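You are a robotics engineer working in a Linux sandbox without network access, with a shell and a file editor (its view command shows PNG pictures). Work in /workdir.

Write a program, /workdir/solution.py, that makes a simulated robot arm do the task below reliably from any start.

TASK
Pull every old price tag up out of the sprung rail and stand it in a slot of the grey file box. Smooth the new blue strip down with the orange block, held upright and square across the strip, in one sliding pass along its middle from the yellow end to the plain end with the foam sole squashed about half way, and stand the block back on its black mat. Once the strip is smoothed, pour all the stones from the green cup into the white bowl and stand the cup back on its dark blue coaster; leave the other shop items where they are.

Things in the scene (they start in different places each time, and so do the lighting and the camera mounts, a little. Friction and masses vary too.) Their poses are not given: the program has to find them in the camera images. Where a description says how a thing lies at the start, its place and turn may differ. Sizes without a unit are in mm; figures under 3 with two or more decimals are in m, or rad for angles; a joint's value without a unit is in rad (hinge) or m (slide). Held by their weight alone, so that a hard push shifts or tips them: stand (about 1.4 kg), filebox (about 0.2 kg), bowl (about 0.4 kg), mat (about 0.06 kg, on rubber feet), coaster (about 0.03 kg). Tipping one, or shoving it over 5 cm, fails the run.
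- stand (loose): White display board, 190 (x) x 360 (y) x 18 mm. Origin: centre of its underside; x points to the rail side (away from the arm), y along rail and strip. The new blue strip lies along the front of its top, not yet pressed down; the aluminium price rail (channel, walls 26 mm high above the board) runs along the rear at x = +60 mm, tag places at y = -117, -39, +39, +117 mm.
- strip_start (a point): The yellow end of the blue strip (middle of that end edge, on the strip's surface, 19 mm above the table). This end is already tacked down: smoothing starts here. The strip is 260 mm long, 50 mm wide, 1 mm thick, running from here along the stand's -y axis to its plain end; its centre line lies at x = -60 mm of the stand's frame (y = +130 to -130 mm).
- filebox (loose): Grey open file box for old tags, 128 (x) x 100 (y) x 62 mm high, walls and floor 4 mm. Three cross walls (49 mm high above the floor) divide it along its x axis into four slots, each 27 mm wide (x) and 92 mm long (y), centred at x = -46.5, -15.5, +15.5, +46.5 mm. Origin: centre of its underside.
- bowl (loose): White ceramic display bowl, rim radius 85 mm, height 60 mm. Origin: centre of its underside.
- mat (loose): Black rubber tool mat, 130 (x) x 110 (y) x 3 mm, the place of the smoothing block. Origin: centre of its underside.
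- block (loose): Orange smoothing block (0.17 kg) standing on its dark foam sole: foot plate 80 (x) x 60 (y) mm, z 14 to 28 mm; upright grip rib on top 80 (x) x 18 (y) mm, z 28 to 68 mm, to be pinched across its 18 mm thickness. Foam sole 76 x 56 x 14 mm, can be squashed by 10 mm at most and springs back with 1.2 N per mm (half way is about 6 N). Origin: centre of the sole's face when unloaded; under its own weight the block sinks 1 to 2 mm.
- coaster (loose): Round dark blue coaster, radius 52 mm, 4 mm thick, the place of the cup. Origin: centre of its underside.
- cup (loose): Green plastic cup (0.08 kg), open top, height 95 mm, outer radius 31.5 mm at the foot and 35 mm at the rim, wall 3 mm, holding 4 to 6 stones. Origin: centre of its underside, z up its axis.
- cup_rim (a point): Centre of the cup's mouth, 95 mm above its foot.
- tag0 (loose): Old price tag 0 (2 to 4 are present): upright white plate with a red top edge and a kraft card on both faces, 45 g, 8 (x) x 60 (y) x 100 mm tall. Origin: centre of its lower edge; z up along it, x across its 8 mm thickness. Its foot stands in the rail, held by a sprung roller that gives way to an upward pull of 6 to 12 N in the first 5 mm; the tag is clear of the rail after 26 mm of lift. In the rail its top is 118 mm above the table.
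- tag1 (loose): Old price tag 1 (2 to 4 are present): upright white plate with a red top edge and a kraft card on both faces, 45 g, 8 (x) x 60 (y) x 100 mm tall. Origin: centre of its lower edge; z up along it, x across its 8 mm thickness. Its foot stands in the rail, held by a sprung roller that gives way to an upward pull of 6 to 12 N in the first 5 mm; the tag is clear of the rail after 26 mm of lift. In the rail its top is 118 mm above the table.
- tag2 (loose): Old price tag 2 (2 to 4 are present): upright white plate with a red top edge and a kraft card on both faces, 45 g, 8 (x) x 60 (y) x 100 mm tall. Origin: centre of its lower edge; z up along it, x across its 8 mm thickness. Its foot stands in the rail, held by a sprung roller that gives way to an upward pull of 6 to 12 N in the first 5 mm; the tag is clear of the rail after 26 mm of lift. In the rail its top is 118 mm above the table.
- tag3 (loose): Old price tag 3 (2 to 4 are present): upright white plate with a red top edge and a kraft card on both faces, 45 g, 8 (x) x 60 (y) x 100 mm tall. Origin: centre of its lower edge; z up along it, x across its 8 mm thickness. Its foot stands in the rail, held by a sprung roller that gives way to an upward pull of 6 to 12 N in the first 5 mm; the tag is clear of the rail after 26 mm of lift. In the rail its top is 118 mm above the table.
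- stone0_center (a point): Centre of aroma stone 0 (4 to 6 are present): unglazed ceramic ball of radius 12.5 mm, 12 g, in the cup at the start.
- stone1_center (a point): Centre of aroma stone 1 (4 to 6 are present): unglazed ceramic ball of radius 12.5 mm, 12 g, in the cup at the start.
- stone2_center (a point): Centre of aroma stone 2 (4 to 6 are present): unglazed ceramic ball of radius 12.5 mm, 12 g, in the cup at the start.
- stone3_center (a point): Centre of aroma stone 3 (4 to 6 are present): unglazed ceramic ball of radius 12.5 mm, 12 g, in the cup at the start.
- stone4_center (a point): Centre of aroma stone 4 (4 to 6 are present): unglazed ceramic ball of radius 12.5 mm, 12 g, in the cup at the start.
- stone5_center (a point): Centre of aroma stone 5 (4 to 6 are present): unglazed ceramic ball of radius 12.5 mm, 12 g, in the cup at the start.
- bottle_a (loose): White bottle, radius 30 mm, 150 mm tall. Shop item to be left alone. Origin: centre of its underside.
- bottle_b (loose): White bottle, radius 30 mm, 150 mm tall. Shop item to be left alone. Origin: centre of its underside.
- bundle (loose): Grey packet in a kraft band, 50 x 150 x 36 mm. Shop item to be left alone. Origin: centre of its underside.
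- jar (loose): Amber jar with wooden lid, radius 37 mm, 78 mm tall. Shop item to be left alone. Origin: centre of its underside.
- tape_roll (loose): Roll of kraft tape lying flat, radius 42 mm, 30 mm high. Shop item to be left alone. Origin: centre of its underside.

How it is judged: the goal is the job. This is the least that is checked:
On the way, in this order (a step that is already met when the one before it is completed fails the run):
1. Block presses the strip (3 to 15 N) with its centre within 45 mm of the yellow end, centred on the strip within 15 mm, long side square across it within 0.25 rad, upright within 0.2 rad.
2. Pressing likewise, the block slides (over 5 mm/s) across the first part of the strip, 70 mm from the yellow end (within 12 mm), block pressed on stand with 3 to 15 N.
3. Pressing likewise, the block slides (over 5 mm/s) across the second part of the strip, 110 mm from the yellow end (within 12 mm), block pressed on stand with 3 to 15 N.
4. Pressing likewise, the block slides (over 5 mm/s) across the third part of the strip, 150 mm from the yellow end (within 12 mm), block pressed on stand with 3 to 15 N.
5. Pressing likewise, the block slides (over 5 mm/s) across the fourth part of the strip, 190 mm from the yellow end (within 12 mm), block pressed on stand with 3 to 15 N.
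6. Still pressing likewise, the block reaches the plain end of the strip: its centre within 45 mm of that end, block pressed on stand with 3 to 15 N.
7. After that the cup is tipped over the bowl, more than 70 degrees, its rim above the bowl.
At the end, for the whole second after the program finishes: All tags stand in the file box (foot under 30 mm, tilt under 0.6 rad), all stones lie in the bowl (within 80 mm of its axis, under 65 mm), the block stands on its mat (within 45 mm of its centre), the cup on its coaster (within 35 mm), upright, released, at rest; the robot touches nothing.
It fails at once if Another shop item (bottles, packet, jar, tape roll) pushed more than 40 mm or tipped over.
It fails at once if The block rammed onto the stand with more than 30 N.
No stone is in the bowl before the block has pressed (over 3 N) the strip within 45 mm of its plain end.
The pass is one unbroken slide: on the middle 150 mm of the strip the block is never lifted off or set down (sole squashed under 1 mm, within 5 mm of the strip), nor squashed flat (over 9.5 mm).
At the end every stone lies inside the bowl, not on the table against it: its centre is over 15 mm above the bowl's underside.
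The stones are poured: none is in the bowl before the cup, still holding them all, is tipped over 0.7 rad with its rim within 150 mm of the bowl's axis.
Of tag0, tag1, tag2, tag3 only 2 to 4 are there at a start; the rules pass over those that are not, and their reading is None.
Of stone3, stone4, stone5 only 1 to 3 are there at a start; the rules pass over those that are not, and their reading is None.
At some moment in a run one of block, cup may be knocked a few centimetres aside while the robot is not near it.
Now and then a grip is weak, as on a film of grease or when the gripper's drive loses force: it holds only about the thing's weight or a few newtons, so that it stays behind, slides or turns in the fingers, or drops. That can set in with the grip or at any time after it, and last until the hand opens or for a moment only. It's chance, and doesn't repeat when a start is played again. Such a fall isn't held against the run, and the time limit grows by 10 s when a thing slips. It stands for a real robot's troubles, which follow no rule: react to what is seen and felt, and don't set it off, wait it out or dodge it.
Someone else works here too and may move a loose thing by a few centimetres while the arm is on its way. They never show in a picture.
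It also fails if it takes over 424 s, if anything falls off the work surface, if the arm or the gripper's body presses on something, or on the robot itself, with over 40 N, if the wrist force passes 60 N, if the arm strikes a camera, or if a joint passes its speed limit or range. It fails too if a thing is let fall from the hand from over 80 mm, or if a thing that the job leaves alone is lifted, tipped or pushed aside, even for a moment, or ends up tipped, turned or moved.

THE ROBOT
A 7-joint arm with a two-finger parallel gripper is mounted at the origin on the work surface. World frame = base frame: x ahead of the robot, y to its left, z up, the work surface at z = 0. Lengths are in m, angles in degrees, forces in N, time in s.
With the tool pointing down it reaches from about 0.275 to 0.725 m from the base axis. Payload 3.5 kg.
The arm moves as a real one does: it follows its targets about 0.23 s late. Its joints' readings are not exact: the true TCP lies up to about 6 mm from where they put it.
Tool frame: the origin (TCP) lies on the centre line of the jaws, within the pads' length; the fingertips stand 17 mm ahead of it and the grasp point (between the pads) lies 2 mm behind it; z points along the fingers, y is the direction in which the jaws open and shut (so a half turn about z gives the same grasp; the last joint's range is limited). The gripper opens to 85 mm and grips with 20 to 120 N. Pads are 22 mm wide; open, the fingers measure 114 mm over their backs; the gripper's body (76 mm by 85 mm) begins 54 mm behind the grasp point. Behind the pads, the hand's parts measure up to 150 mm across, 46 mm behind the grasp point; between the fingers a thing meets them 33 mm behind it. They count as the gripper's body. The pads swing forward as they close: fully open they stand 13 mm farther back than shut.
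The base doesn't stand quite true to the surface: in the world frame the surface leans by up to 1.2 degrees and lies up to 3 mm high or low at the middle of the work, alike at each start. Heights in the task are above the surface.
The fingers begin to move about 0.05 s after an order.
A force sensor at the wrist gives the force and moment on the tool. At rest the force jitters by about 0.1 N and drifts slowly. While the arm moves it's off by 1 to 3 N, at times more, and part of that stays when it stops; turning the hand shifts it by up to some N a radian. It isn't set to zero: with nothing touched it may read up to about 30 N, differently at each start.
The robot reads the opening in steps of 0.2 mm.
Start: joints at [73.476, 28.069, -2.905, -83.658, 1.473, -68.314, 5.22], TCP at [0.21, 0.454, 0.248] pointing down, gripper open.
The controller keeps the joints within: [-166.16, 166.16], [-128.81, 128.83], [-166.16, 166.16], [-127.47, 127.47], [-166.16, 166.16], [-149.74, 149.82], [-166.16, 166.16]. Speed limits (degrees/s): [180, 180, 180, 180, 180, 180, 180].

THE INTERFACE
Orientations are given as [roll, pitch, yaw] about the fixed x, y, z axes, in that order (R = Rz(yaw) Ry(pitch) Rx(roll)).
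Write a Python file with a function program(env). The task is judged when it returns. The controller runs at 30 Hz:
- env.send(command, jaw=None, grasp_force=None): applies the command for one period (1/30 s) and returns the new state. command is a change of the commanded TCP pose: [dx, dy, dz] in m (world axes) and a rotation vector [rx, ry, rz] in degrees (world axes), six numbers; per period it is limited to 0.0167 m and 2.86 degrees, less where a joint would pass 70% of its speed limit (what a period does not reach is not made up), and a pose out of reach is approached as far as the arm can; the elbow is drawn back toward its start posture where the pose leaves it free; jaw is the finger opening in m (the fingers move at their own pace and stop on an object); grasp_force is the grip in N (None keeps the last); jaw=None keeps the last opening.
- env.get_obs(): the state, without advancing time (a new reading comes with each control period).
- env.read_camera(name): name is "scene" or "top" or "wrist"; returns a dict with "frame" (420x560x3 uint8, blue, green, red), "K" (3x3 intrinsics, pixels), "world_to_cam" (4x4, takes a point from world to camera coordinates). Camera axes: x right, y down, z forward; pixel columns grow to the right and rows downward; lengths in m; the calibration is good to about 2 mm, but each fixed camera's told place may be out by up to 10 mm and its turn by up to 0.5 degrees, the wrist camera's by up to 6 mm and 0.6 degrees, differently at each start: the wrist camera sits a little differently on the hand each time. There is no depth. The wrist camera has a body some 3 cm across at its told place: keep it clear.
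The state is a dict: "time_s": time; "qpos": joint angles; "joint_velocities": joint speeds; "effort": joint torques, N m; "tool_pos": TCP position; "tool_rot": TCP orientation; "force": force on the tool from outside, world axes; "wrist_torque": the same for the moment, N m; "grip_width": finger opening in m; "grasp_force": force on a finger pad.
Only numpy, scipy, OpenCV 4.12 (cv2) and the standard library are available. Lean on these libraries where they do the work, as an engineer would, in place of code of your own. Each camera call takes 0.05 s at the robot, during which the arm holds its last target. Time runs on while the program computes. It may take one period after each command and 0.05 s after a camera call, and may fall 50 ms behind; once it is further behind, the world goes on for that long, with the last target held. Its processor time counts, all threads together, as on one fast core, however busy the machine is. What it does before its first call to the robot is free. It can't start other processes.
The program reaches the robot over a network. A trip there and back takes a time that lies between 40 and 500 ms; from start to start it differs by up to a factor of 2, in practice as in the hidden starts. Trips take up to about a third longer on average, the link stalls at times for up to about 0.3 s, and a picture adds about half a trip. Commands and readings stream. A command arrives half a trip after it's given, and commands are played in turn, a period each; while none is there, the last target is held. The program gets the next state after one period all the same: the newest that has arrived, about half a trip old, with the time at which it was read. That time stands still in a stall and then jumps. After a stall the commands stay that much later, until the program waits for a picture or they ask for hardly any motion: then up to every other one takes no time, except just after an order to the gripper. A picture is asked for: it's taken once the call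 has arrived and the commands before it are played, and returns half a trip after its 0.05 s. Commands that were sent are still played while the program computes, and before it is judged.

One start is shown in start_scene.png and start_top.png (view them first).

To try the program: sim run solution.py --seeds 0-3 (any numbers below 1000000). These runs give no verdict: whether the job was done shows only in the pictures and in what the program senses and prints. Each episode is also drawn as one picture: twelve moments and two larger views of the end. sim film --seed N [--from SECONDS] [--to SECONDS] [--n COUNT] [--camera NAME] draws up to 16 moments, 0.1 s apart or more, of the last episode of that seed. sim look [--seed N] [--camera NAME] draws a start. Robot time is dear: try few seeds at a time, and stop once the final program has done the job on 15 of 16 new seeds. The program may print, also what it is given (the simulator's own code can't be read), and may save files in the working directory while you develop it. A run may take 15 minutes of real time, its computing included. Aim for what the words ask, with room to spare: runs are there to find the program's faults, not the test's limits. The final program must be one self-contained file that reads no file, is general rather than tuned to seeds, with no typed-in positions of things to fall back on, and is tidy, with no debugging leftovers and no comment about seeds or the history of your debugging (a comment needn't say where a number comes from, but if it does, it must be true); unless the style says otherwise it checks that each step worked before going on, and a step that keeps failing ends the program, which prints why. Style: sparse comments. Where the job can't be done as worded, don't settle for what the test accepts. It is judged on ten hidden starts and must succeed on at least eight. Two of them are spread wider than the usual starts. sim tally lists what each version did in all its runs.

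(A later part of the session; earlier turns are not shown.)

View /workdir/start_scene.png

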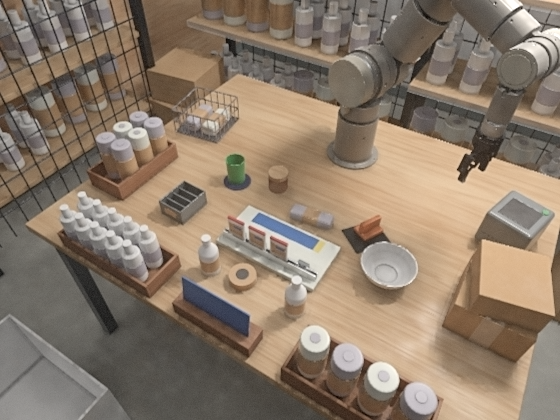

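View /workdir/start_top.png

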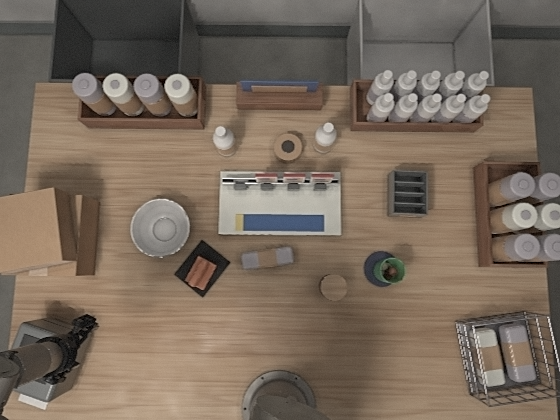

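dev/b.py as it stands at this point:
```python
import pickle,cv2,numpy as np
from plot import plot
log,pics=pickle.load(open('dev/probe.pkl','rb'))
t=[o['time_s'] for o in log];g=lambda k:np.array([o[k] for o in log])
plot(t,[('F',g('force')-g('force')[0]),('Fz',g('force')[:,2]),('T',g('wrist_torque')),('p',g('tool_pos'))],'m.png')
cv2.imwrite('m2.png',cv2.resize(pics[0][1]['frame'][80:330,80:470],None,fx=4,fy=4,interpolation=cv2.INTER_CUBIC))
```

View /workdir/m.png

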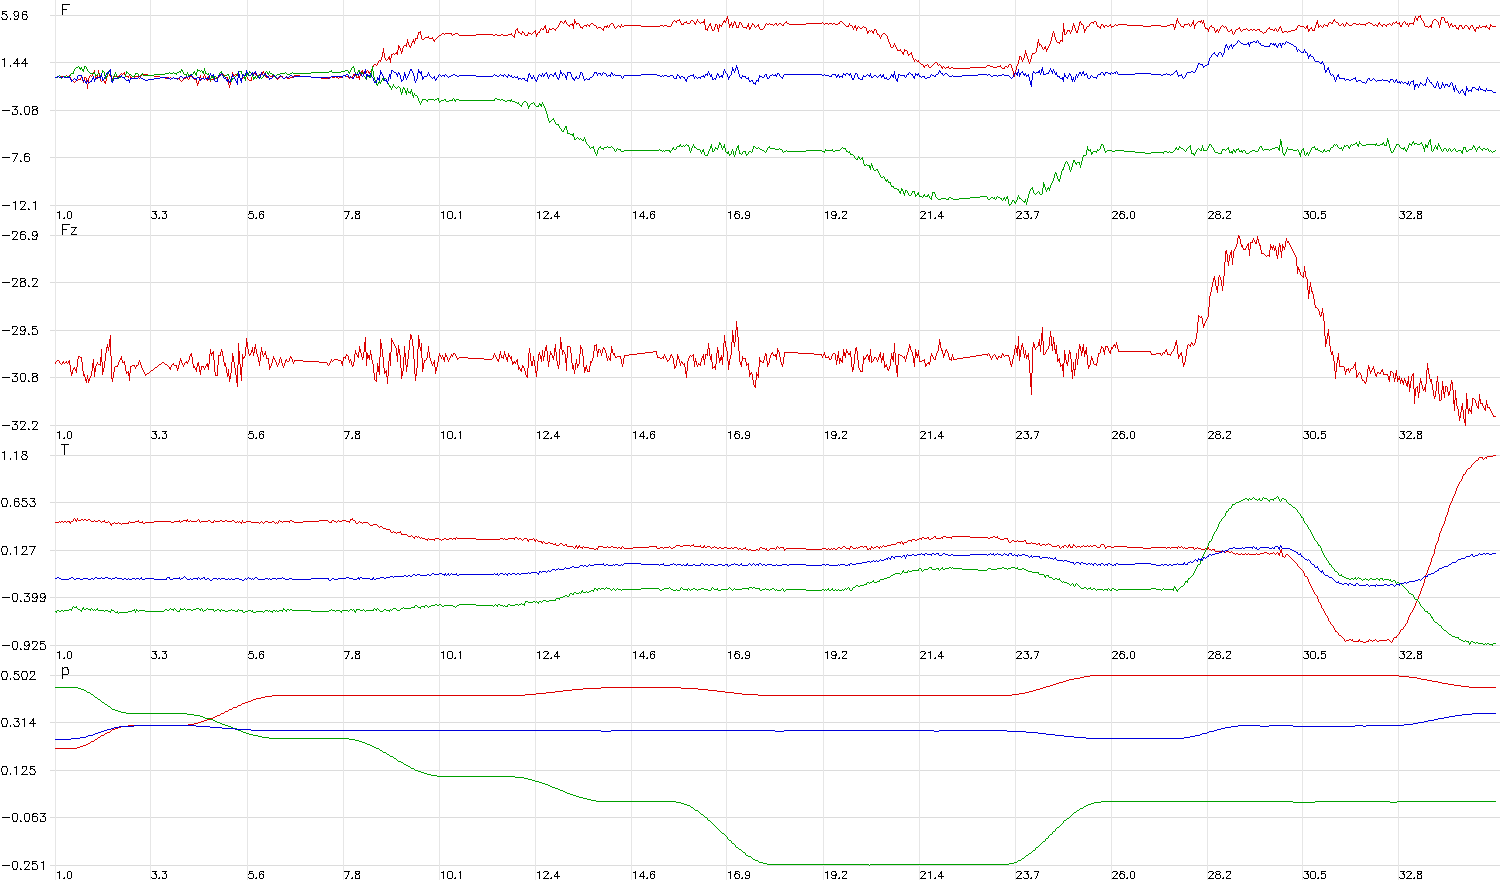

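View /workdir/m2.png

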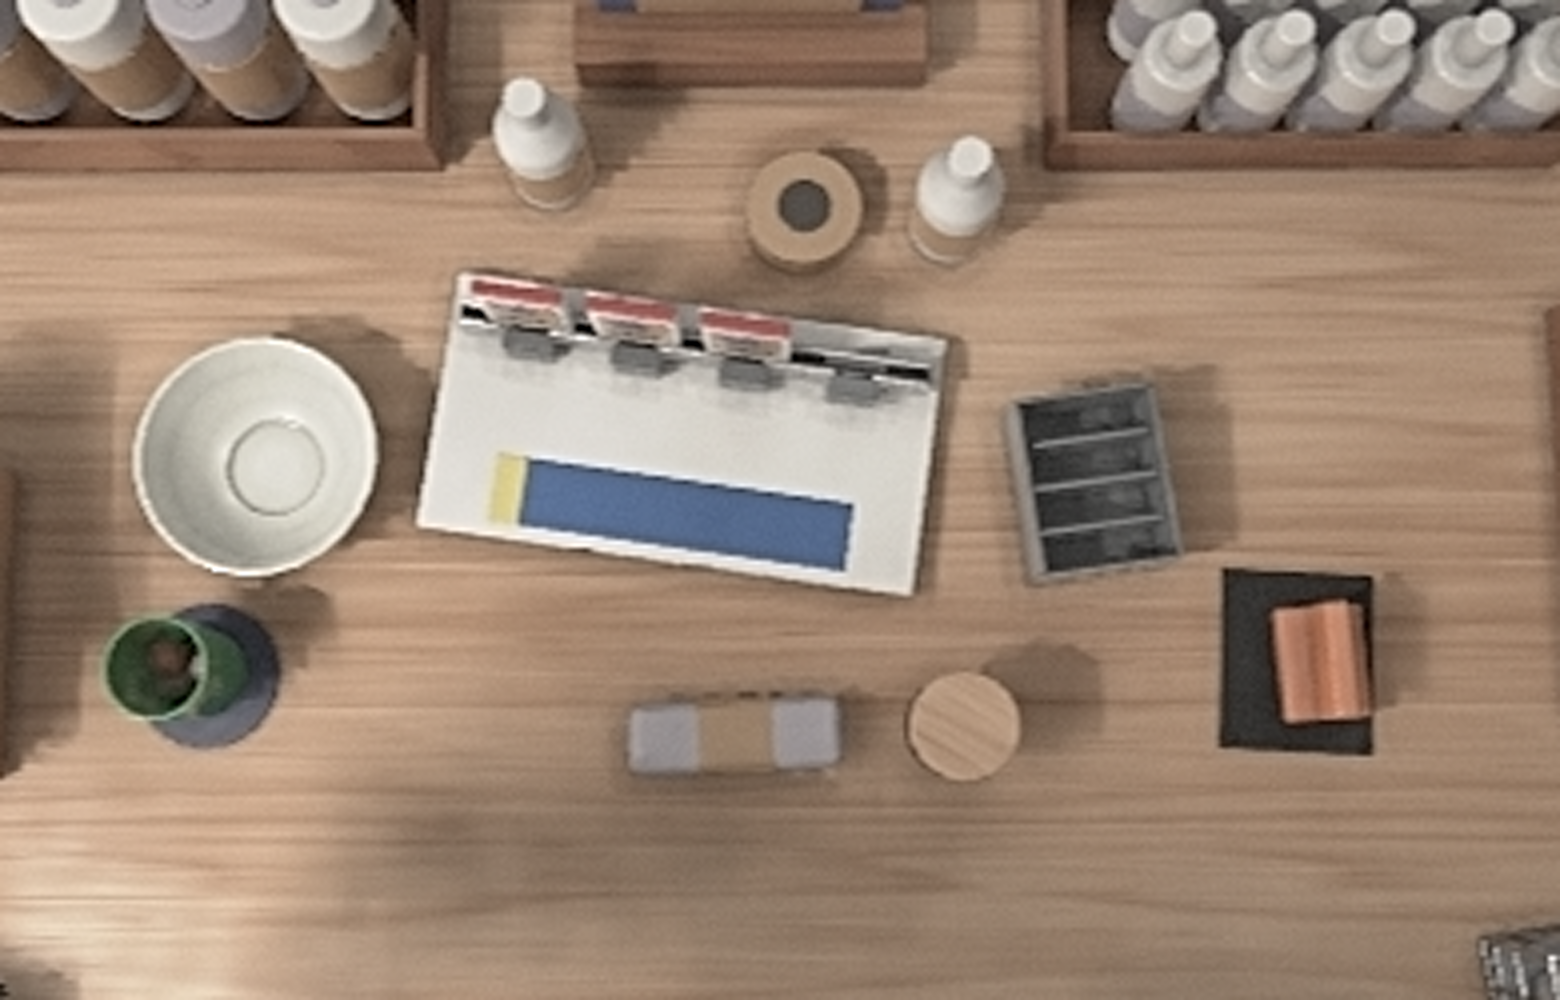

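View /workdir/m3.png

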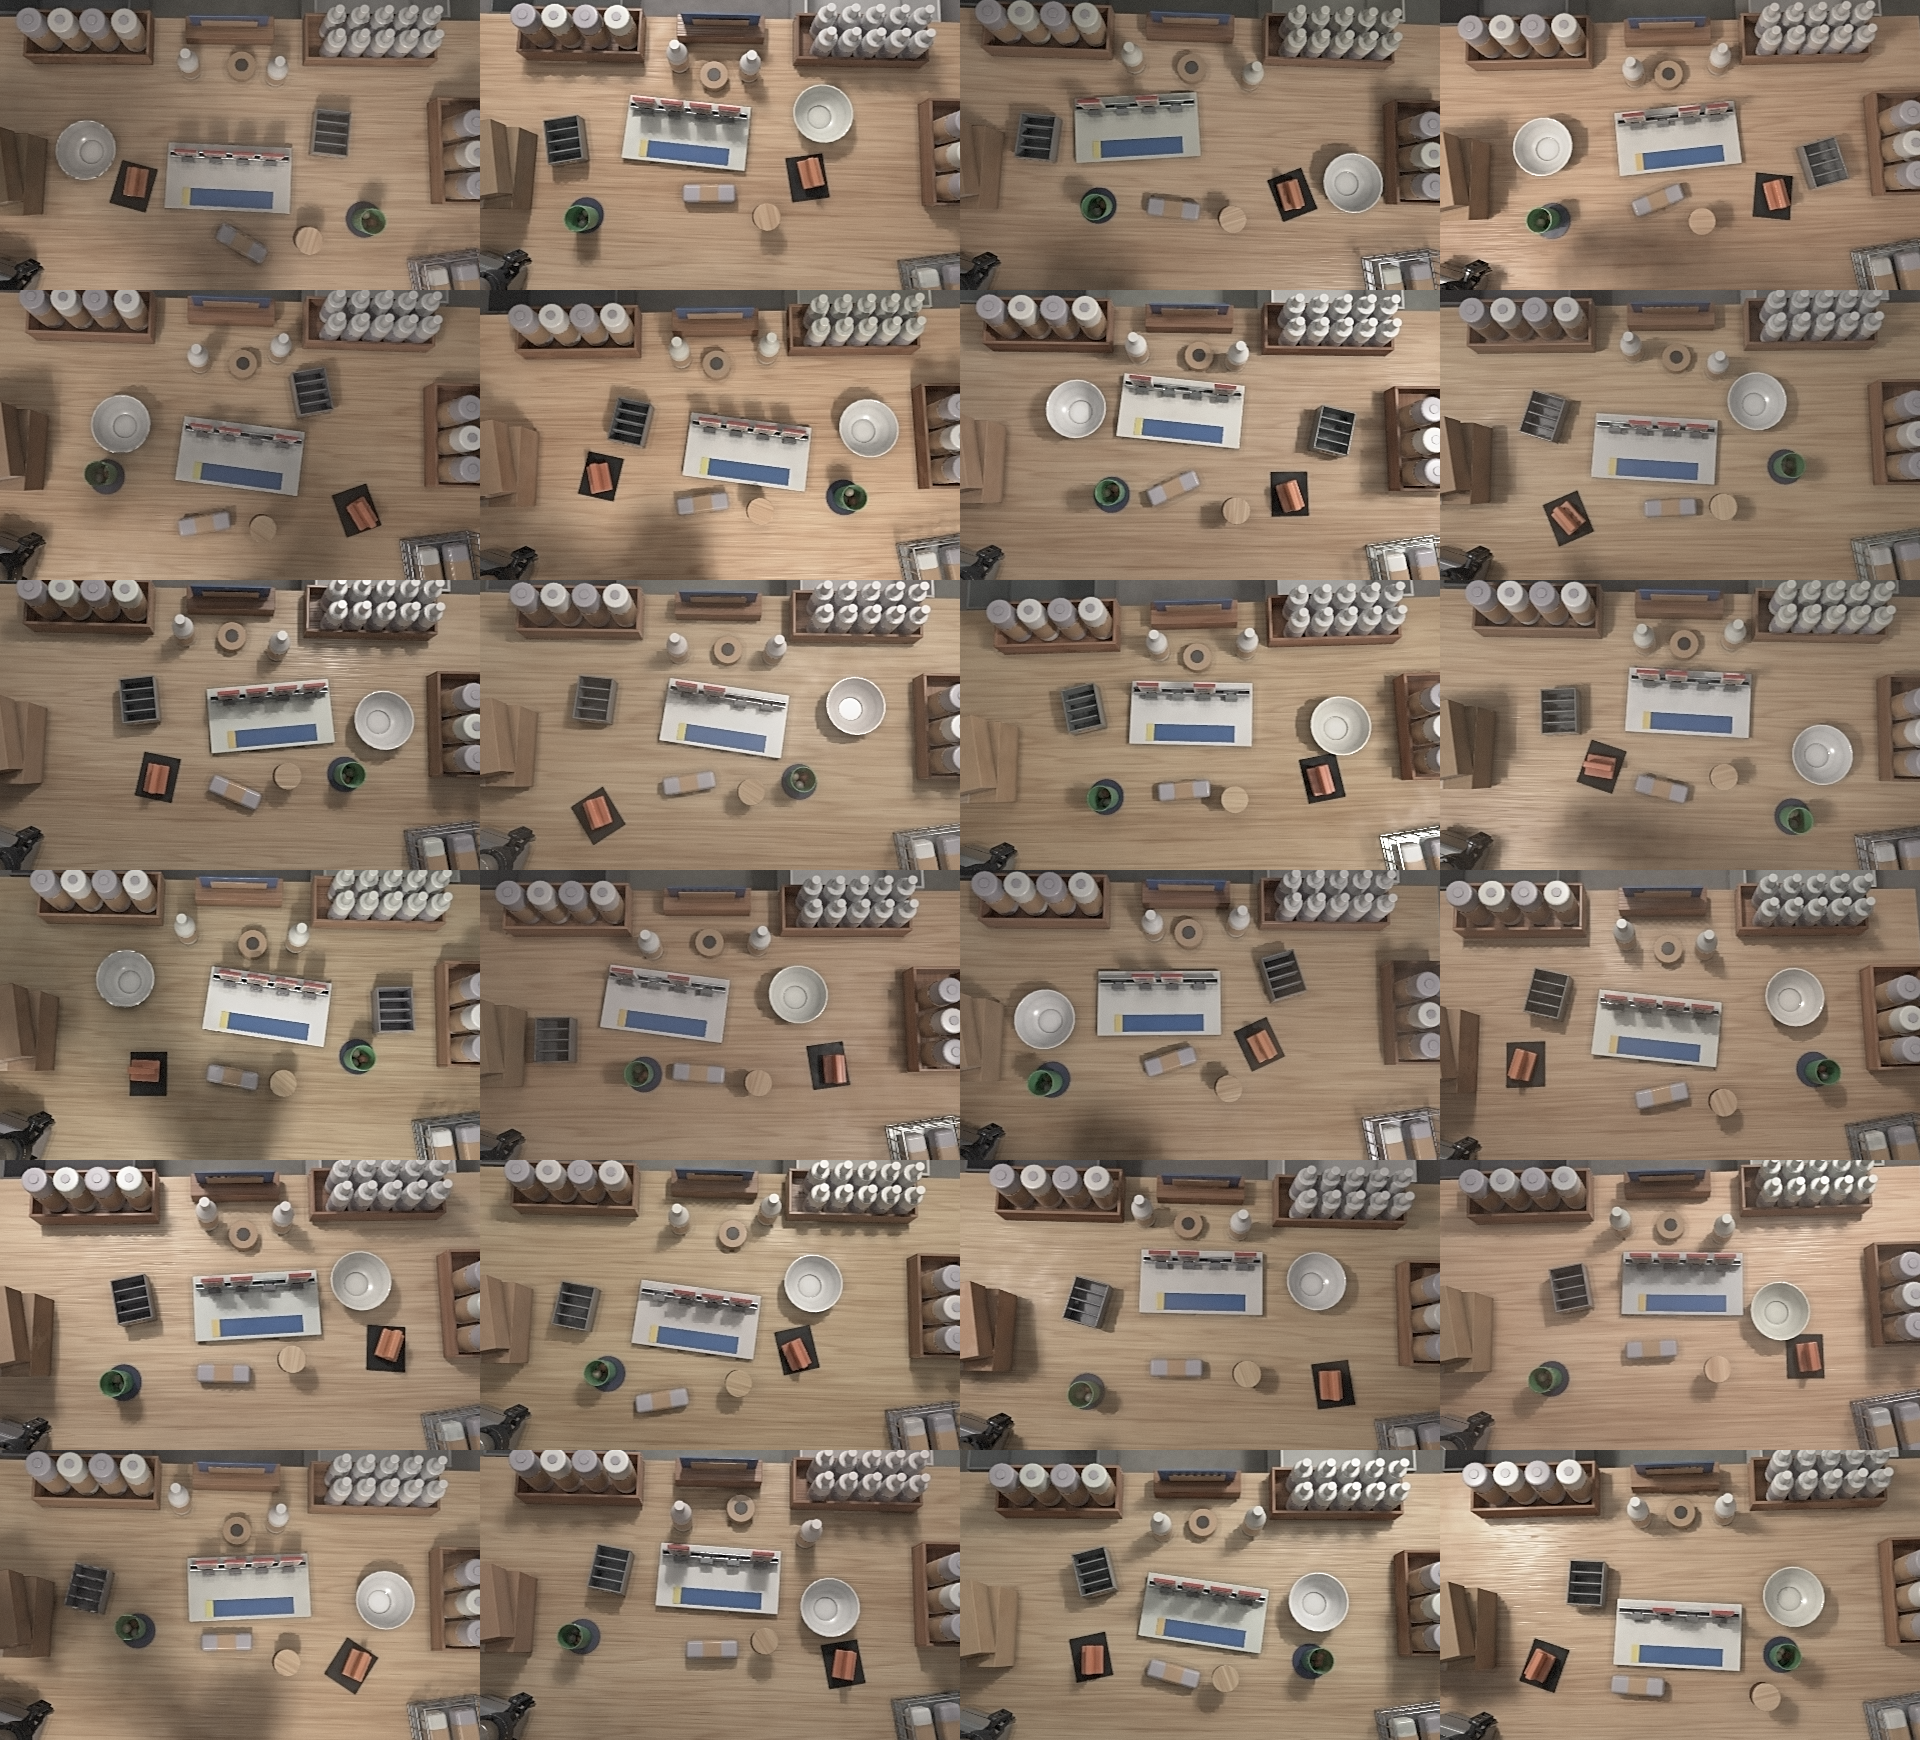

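```bash
cd /workdir; cat > dev/p1_vision.py <<'E'
"""Clear the price rail, smooth the new strip and pour the stones."""
import itertools

import cv2
import numpy as np
from scipy.ndimage import map_coordinates
from scipy.optimize import least_squares
from scipy.spatial.transform import Rotation

cv2.setNumThreads(1)

UP = np.array([0.0, 0.0, 1.0])
TAG_PLACES = (-0.117, -0.039, 0.039, 0.117)
SLOTS = (-0.0465, -0.0155, 0.0155, 0.0465)
WORK_X, WORK_Y = (0.18, 0.82), (-0.62, 0.62)


class Failure(Exception):
    """A step that could not be done."""


# ---------------------------------------------------------------- geometry

def frame(p=(0, 0, 0), rot=None):
    T = np.eye(4)
    T[:3, 3] = p
    if rot is not None:
        T[:3, :3] = rot
    return T


def shift(x=0.0, y=0.0, z=0.0):
    return frame((x, y, z))


def turn(axis, degrees):
    return frame(rot=Rotation.from_euler(axis, degrees, degrees=True).as_matrix())


def twist(v):
    return frame(v[:3], cv2.Rodrigues(np.array(v[3:6], float))[0])


def rotvec(R):
    return Rotation.from_matrix(R[:3, :3]).as_rotvec()


def inv(T):
    return frame(-T[:3, :3].T @ T[:3, 3], T[:3, :3].T)


def apply(T, points):
    return np.asarray(points) @ T[:3, :3].T + T[:3, 3]


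def yaw_of(T):
    return np.degrees(np.arctan2(T[1, 0], T[0, 0]))


def wrap(degrees, period=360):
    return (degrees + period / 2) % period - period / 2


def distance(A, B):
    return np.linalg.norm(A[:3, 3] - B[:3, 3])


def tilt_of(T):
    return np.degrees(np.arccos(np.clip(T[2, 2], -1, 1)))


def blend(A, B, s):
    spin = cv2.Rodrigues(s * rotvec(B @ inv(A)))[0]
    return frame(A[:3, 3] + s * (B[:3, 3] - A[:3, 3]), spin @ A[:3, :3])


def cuboid(xs, ys, zs):
    return np.array(list(itertools.product(xs, ys, zs)), float)


def slab(lx, ly, *zs):
    return cuboid((-lx / 2, lx / 2), (-ly / 2, ly / 2), zs)


def rings(*radius_height):
    a = np.linspace(0, 2 * np.pi, 36, endpoint=False)
    return np.vstack([np.c_[r * np.cos(a), r * np.sin(a), np.full(a.size, z)] for r, z in radius_height])


# ---------------------------------------------------------------- vision

# A model is a list of outlines: (channel that is higher inside than outside, convex parts).
STRIP = cuboid((-0.085, -0.035), (-0.13, 0.13), (0.019,))
MODELS = {
    "stand": [("print", [STRIP]), ("grey", [slab(0.19, 0.36, 0, 0.018)])],
    "box": [("grey", [slab(0.128, 0.1, 0, 0.062)])],
    "bowl": [("grey", [rings((0.085, 0.06), (0.04, 0))])],
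    "mat": [("dark", [slab(0.13, 0.11, 0, 0.003)])],
    "block": [("red", [slab(0.08, 0.06, 0.014, 0.028), slab(0.08, 0.018, 0.028, 0.068)])],
    "coaster": [("blue", [rings((0.052, 0), (0.052, 0.004))])],
    "cup": [("green", [rings((0.0315, 0), (0.035, 0.095))])],
    "tag": [("red", [slab(0.008, 0.06, 0.094, 0.1)])],
}
ROUND = ("bowl", "coaster", "cup")


class View:
    """One picture with its camera pose and the regions hidden by the hand."""

    def __init__(self, image, K, to_cam):
        self.image, self.K, self.to_cam = image, np.asarray(K), np.asarray(to_cam)
        self.clear = np.zeros(image.shape[:2], np.uint8)
        self.clear[4:-4, 4:-4] = 1
        self.channels = {}

    def channel(self, name):
        if not self.channels:
            smooth = cv2.GaussianBlur(self.image.astype(np.float32), (0, 0), 0.8)
            self.channels.update(zip("bgr", cv2.split(smooth + 12)))
        if name not in self.channels:
            b, g, r = (self.channels[c] for c in "bgr")
            self.channels[name] = {
                "grey": lambda: np.minimum(2.5 * (b - r) / (b + r), 0.1),
                "blue": lambda: 1.5 * (b - r) / (b + r),
                "red": lambda: 2.5 * (r - g) / (r + g),
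                "green": lambda: 2.5 * (g - np.maximum(r, b)) / (g + np.maximum(r, b)),
                "dark": lambda: -0.5 * np.log(r),
                "print": lambda: -np.minimum(r, b) / 200,
            }[name]()
        return self.channels[name]

    def project(self, points):
        c = apply(self.to_cam, points)
        return c[..., :2] / np.maximum(c[..., 2:], 0.01) * np.diag(self.K)[:2] + self.K[:2, 2]

    def unproject(self, pixel, z):
        cam = inv(self.to_cam)
        ray = cam[:3, :3] @ np.linalg.solve(self.K, [pixel[0], pixel[1], 1.0])
        return cam[:3, 3] + ray * (z - cam[2, 3]) / ray[2]

    def pixel_size(self, point):
        return apply(self.to_cam, point)[2] / self.K[0, 0]

    def sample(self, name, pixels, order=1):
        return map_coordinates(self.channel(name), [pixels[..., 1], pixels[..., 0]], order=order, mode="nearest")

    def sees(self, pixels):
        return map_coordinates(self.clear, [pixels[..., 1], pixels[..., 0]], order=0) > 0

    def hide(self, points):
        hull = cv2.convexHull(np.clip(self.project(points), -5000, 5000).astype(np.int32))
        cv2.fillConvexPoly(self.clear, hull, 0)

    def plan(self, name, z, cell):
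        """A channel resampled on the work area at height z; rows run along x, columns along y."""
        x, y = np.meshgrid(np.arange(*WORK_X, cell), np.arange(*WORK_Y, cell), indexing="ij")
        grid = np.dstack([x, y, np.full_like(x, z)])
        return self.sample(name, self.project(grid)), grid


def outline(view, parts, pose, count):
    """Model points on the silhouette of a union of convex parts, and their outward image normals."""
    pixels = [view.project(apply(pose, part)).astype(np.float32) for part in parts]
    hulls = [cv2.convexHull(px, returnPoints=False).ravel() for px in pixels]
    points, normals = [], []
    for k, (part, px, hull) in enumerate(zip(parts, pixels, hulls)):
        following = np.roll(hull, -1)
        edge = px[following] - px[hull]
        length = np.linalg.norm(edge, axis=1) + 1e-9
        ends = np.cumsum(length)
        s = (np.arange(count) + 0.5) / count * ends[-1]
        i = np.searchsorted(ends, s)
        f = ((ends[i] - s) / length[i])[:, None]
        p = part[hull[i]] * f + part[following[i]] * (1 - f)
        keep = np.ones(count, bool)
        for j in range(len(parts)):
            if j != k:
                other = pixels[j][hulls[j]]
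                keep &= [cv2.pointPolygonTest(other, tuple(u), True) < -1 for u in view.project(apply(pose, p))]
        points.append(p[keep])
        normals.append((np.c_[edge[i, 1], -edge[i, 0]] / length[i, None])[keep])
    return np.vstack(points), np.vstack(normals)


def search(view, model, pose, span, yaws=(0,)):
    """The pose with the best edge contrast on a grid of shifts and turns around the given one."""
    size = view.pixel_size(pose[:3, 3])
    step = max(span / 9, 1.5 * size)
    ticks = np.arange(-round(span / step), round(span / step) + 1) * step
    shifts = cuboid(ticks, ticks, (0,))
    best = (-np.inf, pose)
    for yaw in yaws:
        turned = frame(pose[:3, 3], turn("z", yaw)[:3, :3] @ pose[:3, :3])
        score = -2 * np.linalg.norm(shifts, axis=1)
        for name, parts in model:
            points, normals = outline(view, parts, turned, 48)
            px = view.project(apply(turned, points) + shifts[:, None])
            d = normals * (0.7 * step / size + 1)
            contrast = view.sample(name, px - d, 0) - view.sample(name, px + d, 0)
            score += (np.clip(contrast, -0.3, 0.3) * view.sees(px)).sum(axis=1)
        if score.max() > best[0]:
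            best = (score.max(), frame(shifts[score.argmax()]) @ turned)
    return best[1]


def find_edges(view, model, pose, reach):
    """Match outline points to image edges: model points, normals, edge pixels, number looked for."""
    offsets = np.arange(-reach - 1.5, reach + 1.6, 0.5)
    found, sought = [], 0
    for name, parts in model:
        points, normals = outline(view, parts, pose, 100)
        px = view.project(apply(pose, points))
        seen = view.sees(px + reach * normals) & view.sees(px - reach * normals)
        points, normals, px = points[seen], normals[seen], px[seen]
        sought += len(px)
        profile = view.sample(name, px[:, None] + offsets[:, None] * normals[:, None])
        drop = profile[:, :-4] - profile[:, 4:]
        at = offsets[2:-2]
        k = (drop * (1 - 0.4 * (at / reach) ** 2))[:, 1:-1].argmax(axis=1) + 1
        a, b, c = (drop[np.arange(len(k)), k + j] for j in (-1, 0, 1))
        fine = np.clip(0.5 * (a - c) / np.minimum(a - 2 * b + c, -1e-6), -1, 1)
        edge = px + (at[k] + 0.5 * fine)[:, None] * normals
        found.append(np.c_[points, normals, edge][b > 0.06])
    found = np.vstack(found)
    return found[:, :3], found[:, 3:5], found[:, 5:], sought


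def edge_errors(view, pose, edges):
    points, normals, pixels, _ = edges
    return ((view.project(apply(pose, points)) - pixels) * normals).sum(axis=1)


def refine(view, model, start, slack, reaches=(9, 5, 3)):
    """Fit a pose to the edges; slack is the prior spread of its six coordinates.

    Returns the pose and the share of the visible outline that agrees with it.
    """
    x = np.zeros(6)
    slack = np.maximum(slack, 1e-6)
    for reach in reaches:
        edges = find_edges(view, model, start @ twist(x * slack), reach)
        if len(edges[0]) < 12:
            return start, 0.0
        scale = max(0.7, reach / 4)

        def residuals(x):
            e = edge_errors(view, start @ twist(x * slack), edges)
            return np.r_[np.sign(e) * scale * np.sqrt(np.log1p((e / scale) ** 2)), 3 * x]

        x = least_squares(residuals, x, method="lm", max_nfev=60, ftol=1e-4).x
    pose = start @ twist(x * slack)
    agree = np.abs(edge_errors(view, pose, edges)) < max(1.2, 0.0012 / view.pixel_size(pose[:3, 3]))
    return pose, agree.sum() / max(edges[3], 40)


def locate(view, name, guess, span, yaw_span=0, height_slack=0.003):
    """Find a thing that stands level near the guess."""
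    model = MODELS[name]
    is_round = name in ROUND
    yaws = (0,) if is_round else np.arange(-yaw_span, yaw_span + 1, 3 if name == "stand" else 6)
    pose = search(view, model, guess, span, yaws)
    reaches = (9, 5, 3) if view.pixel_size(guess[:3, 3]) < 0.0015 else (3, 2)
    return refine(view, model, pose, [0.02, 0.02, height_slack, 0, 0, 0 if is_round else 0.2], reaches)


def peaks(likeness, grid, inner, outer, count):
    """Centres of the discs that are most alike inside the inner radius and unlike beyond the outer."""
    cell = grid[1, 0, 0] - grid[0, 0, 0]
    n = int((outer + 0.02) / cell)
    r = np.hypot(*np.mgrid[-n:n + 1, -n:n + 1]) * cell
    disc, ring = r < inner, (r > outer) & (r < outer + 0.02)
    score = cv2.filter2D(likeness.astype(np.float32), -1, disc / disc.sum() - 0.5 * ring / ring.sum())
    for _ in range(count):
        i = np.unravel_index(score.argmax(), score.shape)
        yield grid[i][:2], score[i]
        score[np.linalg.norm(grid - grid[i], axis=2) < outer] = -1


def spot(view, name, taken=()):
    """Find a thing anywhere on the work area in an overhead view; returns pose and quality."""
    base, height, inner, outer, yaw_span = {
        "stand": (0, 0.019, 0.025, 0.14, 45), "box": (0, 0.04, 0.05, 0.085, 90),
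        "bowl": (0, 0.06, 0.08, 0.09, 0), "mat": (0, 0.003, 0.06, 0.085, 90),
        "block": (0.002, 0.04, 0.03, 0.055, 90), "coaster": (0, 0.004, 0.05, 0.06, 0),
        "cup": (0.004, 0.06, 0.035, 0.06, 0)}[name]

    def excess(channel):
        values = view.plan(channel, height, 0.004)[0]
        return values - np.median(values)

    grid = view.plan("grey", height, 0.004)[1]
    likeness = {
        "stand": lambda: (excess("blue") > 0.6) & (excess("dark") < 0.55),
        "box": lambda: (excess("grey") > 0.3) & (excess("dark") > 0),
        "bowl": lambda: (excess("grey") > 0.3) & (excess("dark") < 0.25),
        "mat": lambda: (excess("dark") > 0.4) & (excess("blue") < 0.45) | (excess("red") > 0.2),
        "block": lambda: (excess("red") > 0.2) & (excess("dark") < 0.2),
        "coaster": lambda: (excess("blue") > 0.5) & (excess("dark") > 0.3) | (excess("green") > 0.4),
        "cup": lambda: excess("green") > 0.4,
    }[name]()
    for pose, (lx, ly) in taken:
        local = np.abs(apply(inv(pose), grid))
        likeness &= (local[..., 0] > lx / 2) | (local[..., 1] > ly / 2)
    best = (None, 0.0)
    for xy, score in peaks(likeness, grid, inner, outer, 2):
        if score > 0.25:
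            guess = shift(xy[0], xy[1], base)
            if name == "stand":
                near = likeness & (np.linalg.norm(grid - guess[:3, 3], axis=2) < 0.26)
                labels = cv2.connectedComponents(near.astype(np.uint8))[1]
                strip = grid[labels == np.bincount(labels[near]).argmax()][:, :2]
                along = np.linalg.eigh(np.cov(strip.T))[1][:, 1]
                yaw = wrap(np.degrees(np.arctan2(along[1], along[0])) - 90, 180)
                guess, yaw_span = shift(*strip.mean(axis=0)) @ turn("z", yaw) @ shift(0.06, 0.01), 3
            pose, support = locate(view, name, guess, 0.025, yaw_span, 0)
            if support * score > best[1]:
                best = (pose, support * score)
    return best
E
cat > dev/viz.py <<'E'
import cv2,numpy as np
def draw(S,view,items,sc=2,mask=False):
    im=cv2.resize(view.image,None,fx=sc,fy=sc,interpolation=cv2.INTER_CUBIC)
    if mask: im[cv2.resize(view.clear,None,fx=sc,fy=sc)==0,1]+=40
    for n,pose in items:
        if pose is None: continue
        for ch,parts in (S.MODELS[n] if isinstance(n,str) else n):
            p,_=S.outline(view,parts,pose,100)
            for u in view.project(S.apply(pose,p)):
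                cv2.circle(im,tuple(np.round((u+.5)*sc-.5).astype(int).tolist()),1 if sc>1 else 0,(255,0,255),-1)
    return im
def sheet(ims,n,fn):
    ims=list(ims)
    while len(ims)%n: ims.append(np.zeros_like(ims[0]))
    cv2.imwrite(fn,np.vstack([np.hstack(ims[i:i+n]) for i in range(0,len(ims),n)]))
E
cat > dev/t1.py <<'E'
import pickle,time,sys
import p1_vision as S
from viz import *
log,pics=pickle.load(open('dev/probe.pkl','rb'));c=pics[0][1]
ims=[]
for i in list(range(1,7))+list(range(9,33)):
    v=S.View(cv2.imread(f'pics/look_{i}.png'),c['K'],c['world_to_cam']);t=time.time()
    r={};taken=[]
    for n in ('stand','cup','block','coaster','mat','bowl','box'):
        r[n]=S.spot(v,n,taken)
        sz={'stand':(.2,.37),'mat':(.13,.11),'coaster':(.1,.1),'bowl':(.15,.15)}.get(n)
        if sz and r[n][0] is not None: taken.append((r[n][0],sz))
    print(i,round(time.time()-t,2),{n:round(float(q),2) for n,(p,q) in r.items()},np.round(r['box'][0][:2,3],3),np.round(r['stand'][0][:2,3],3))
    ims.append(draw(S,v,[(n,p) for n,(p,q) in r.items()],1)[110:330,70:490])
sheet(ims,5,'m.png')
E
python3 dev/t1.py
```

View /workdir/m.png

```text
Traceback (most recent call last):
  File "/workdir/dev/t1.py", line 13, in <module>
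    print(i,round(time.time()-t,2),{n:round(float(q),2) for n,(p,q) in r.items()},np.round(r['box'][0][:2,3],3),np.round(r['stand'][0][:2,3],3))
                                                                                                                         ~~~~~~~~~~~~~^^^^^^
TypeError: 'NoneType' object is not subscriptable
```

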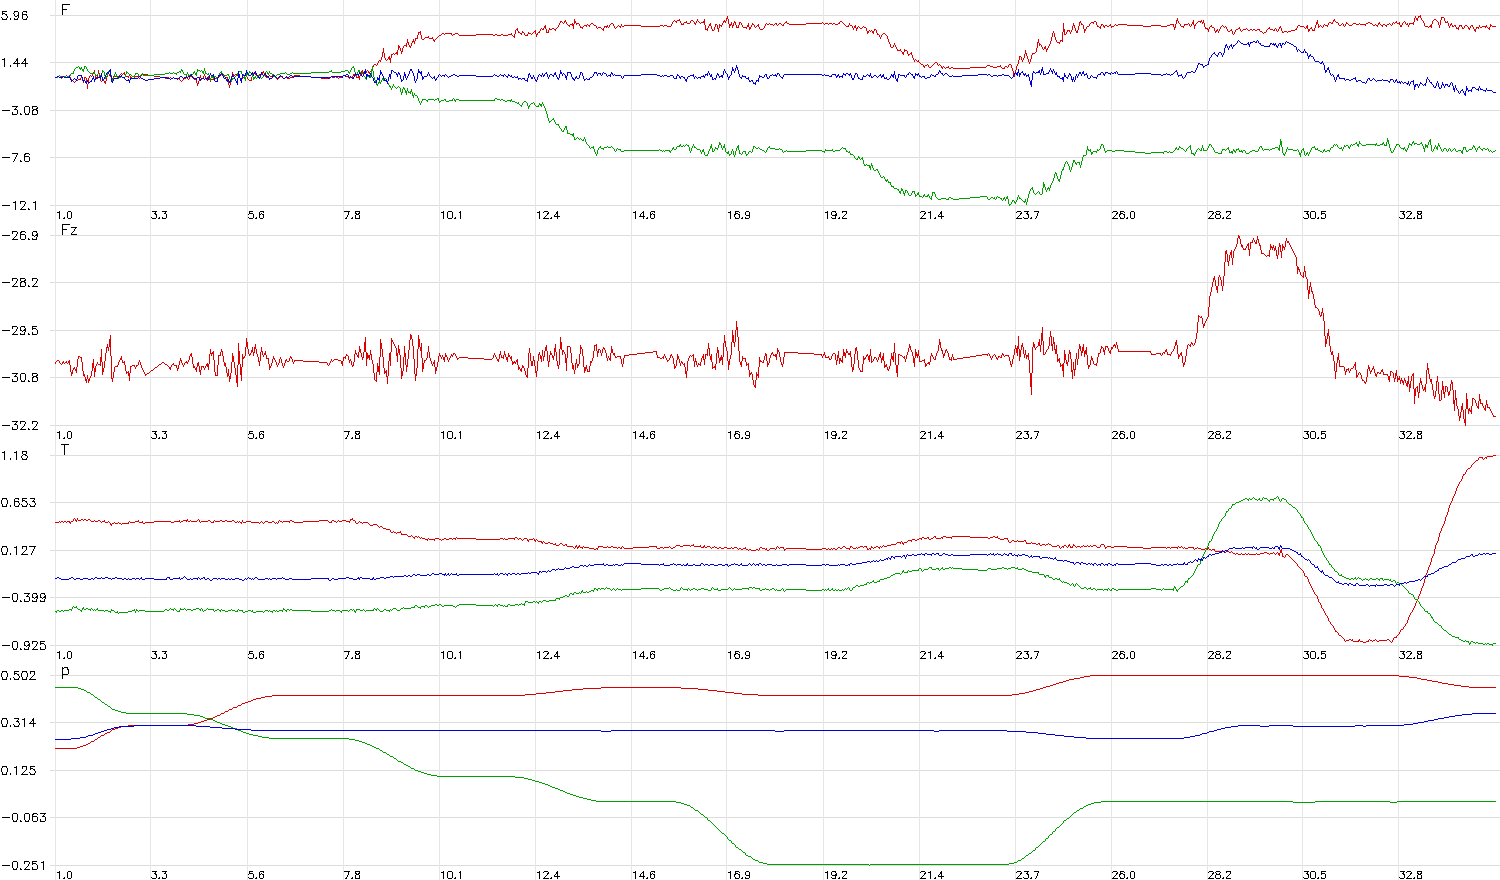

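```bash
cd /workdir; cat > dev/t2.py <<'E'
import pickle,time,sys
import p1_vision as S
from viz import *
log,pics=pickle.load(open('dev/probe.pkl','rb'));c=pics[0][1]
import collections
out=collections.defaultdict(list)
ims=[]
for i in (1,9,12,21,32):
    v=S.View(cv2.imread(f'pics/look_{i}.png'),c['K'],c['world_to_cam'])
    for ch in ('grey','blue','red','green','dark'):
        a=v.plan(ch,.02,.003)[0][::-1,::-1];a=a-np.median(a)
        ims.append(cv2.applyColorMap(np.clip(np.floor(a*10)*25+5,0,255).astype(np.uint8),cv2.COLORMAP_TURBO))
ims.append(cv2.applyColorMap(np.tile(np.floor(np.linspace(0,9.99,a.shape[1]))*25+5,(a.shape[0],1)).astype(np.uint8),cv2.COLORMAP_TURBO))
sheet(ims,5,'m.png')
E
python3 dev/t2.py
```

View /workdir/m.png

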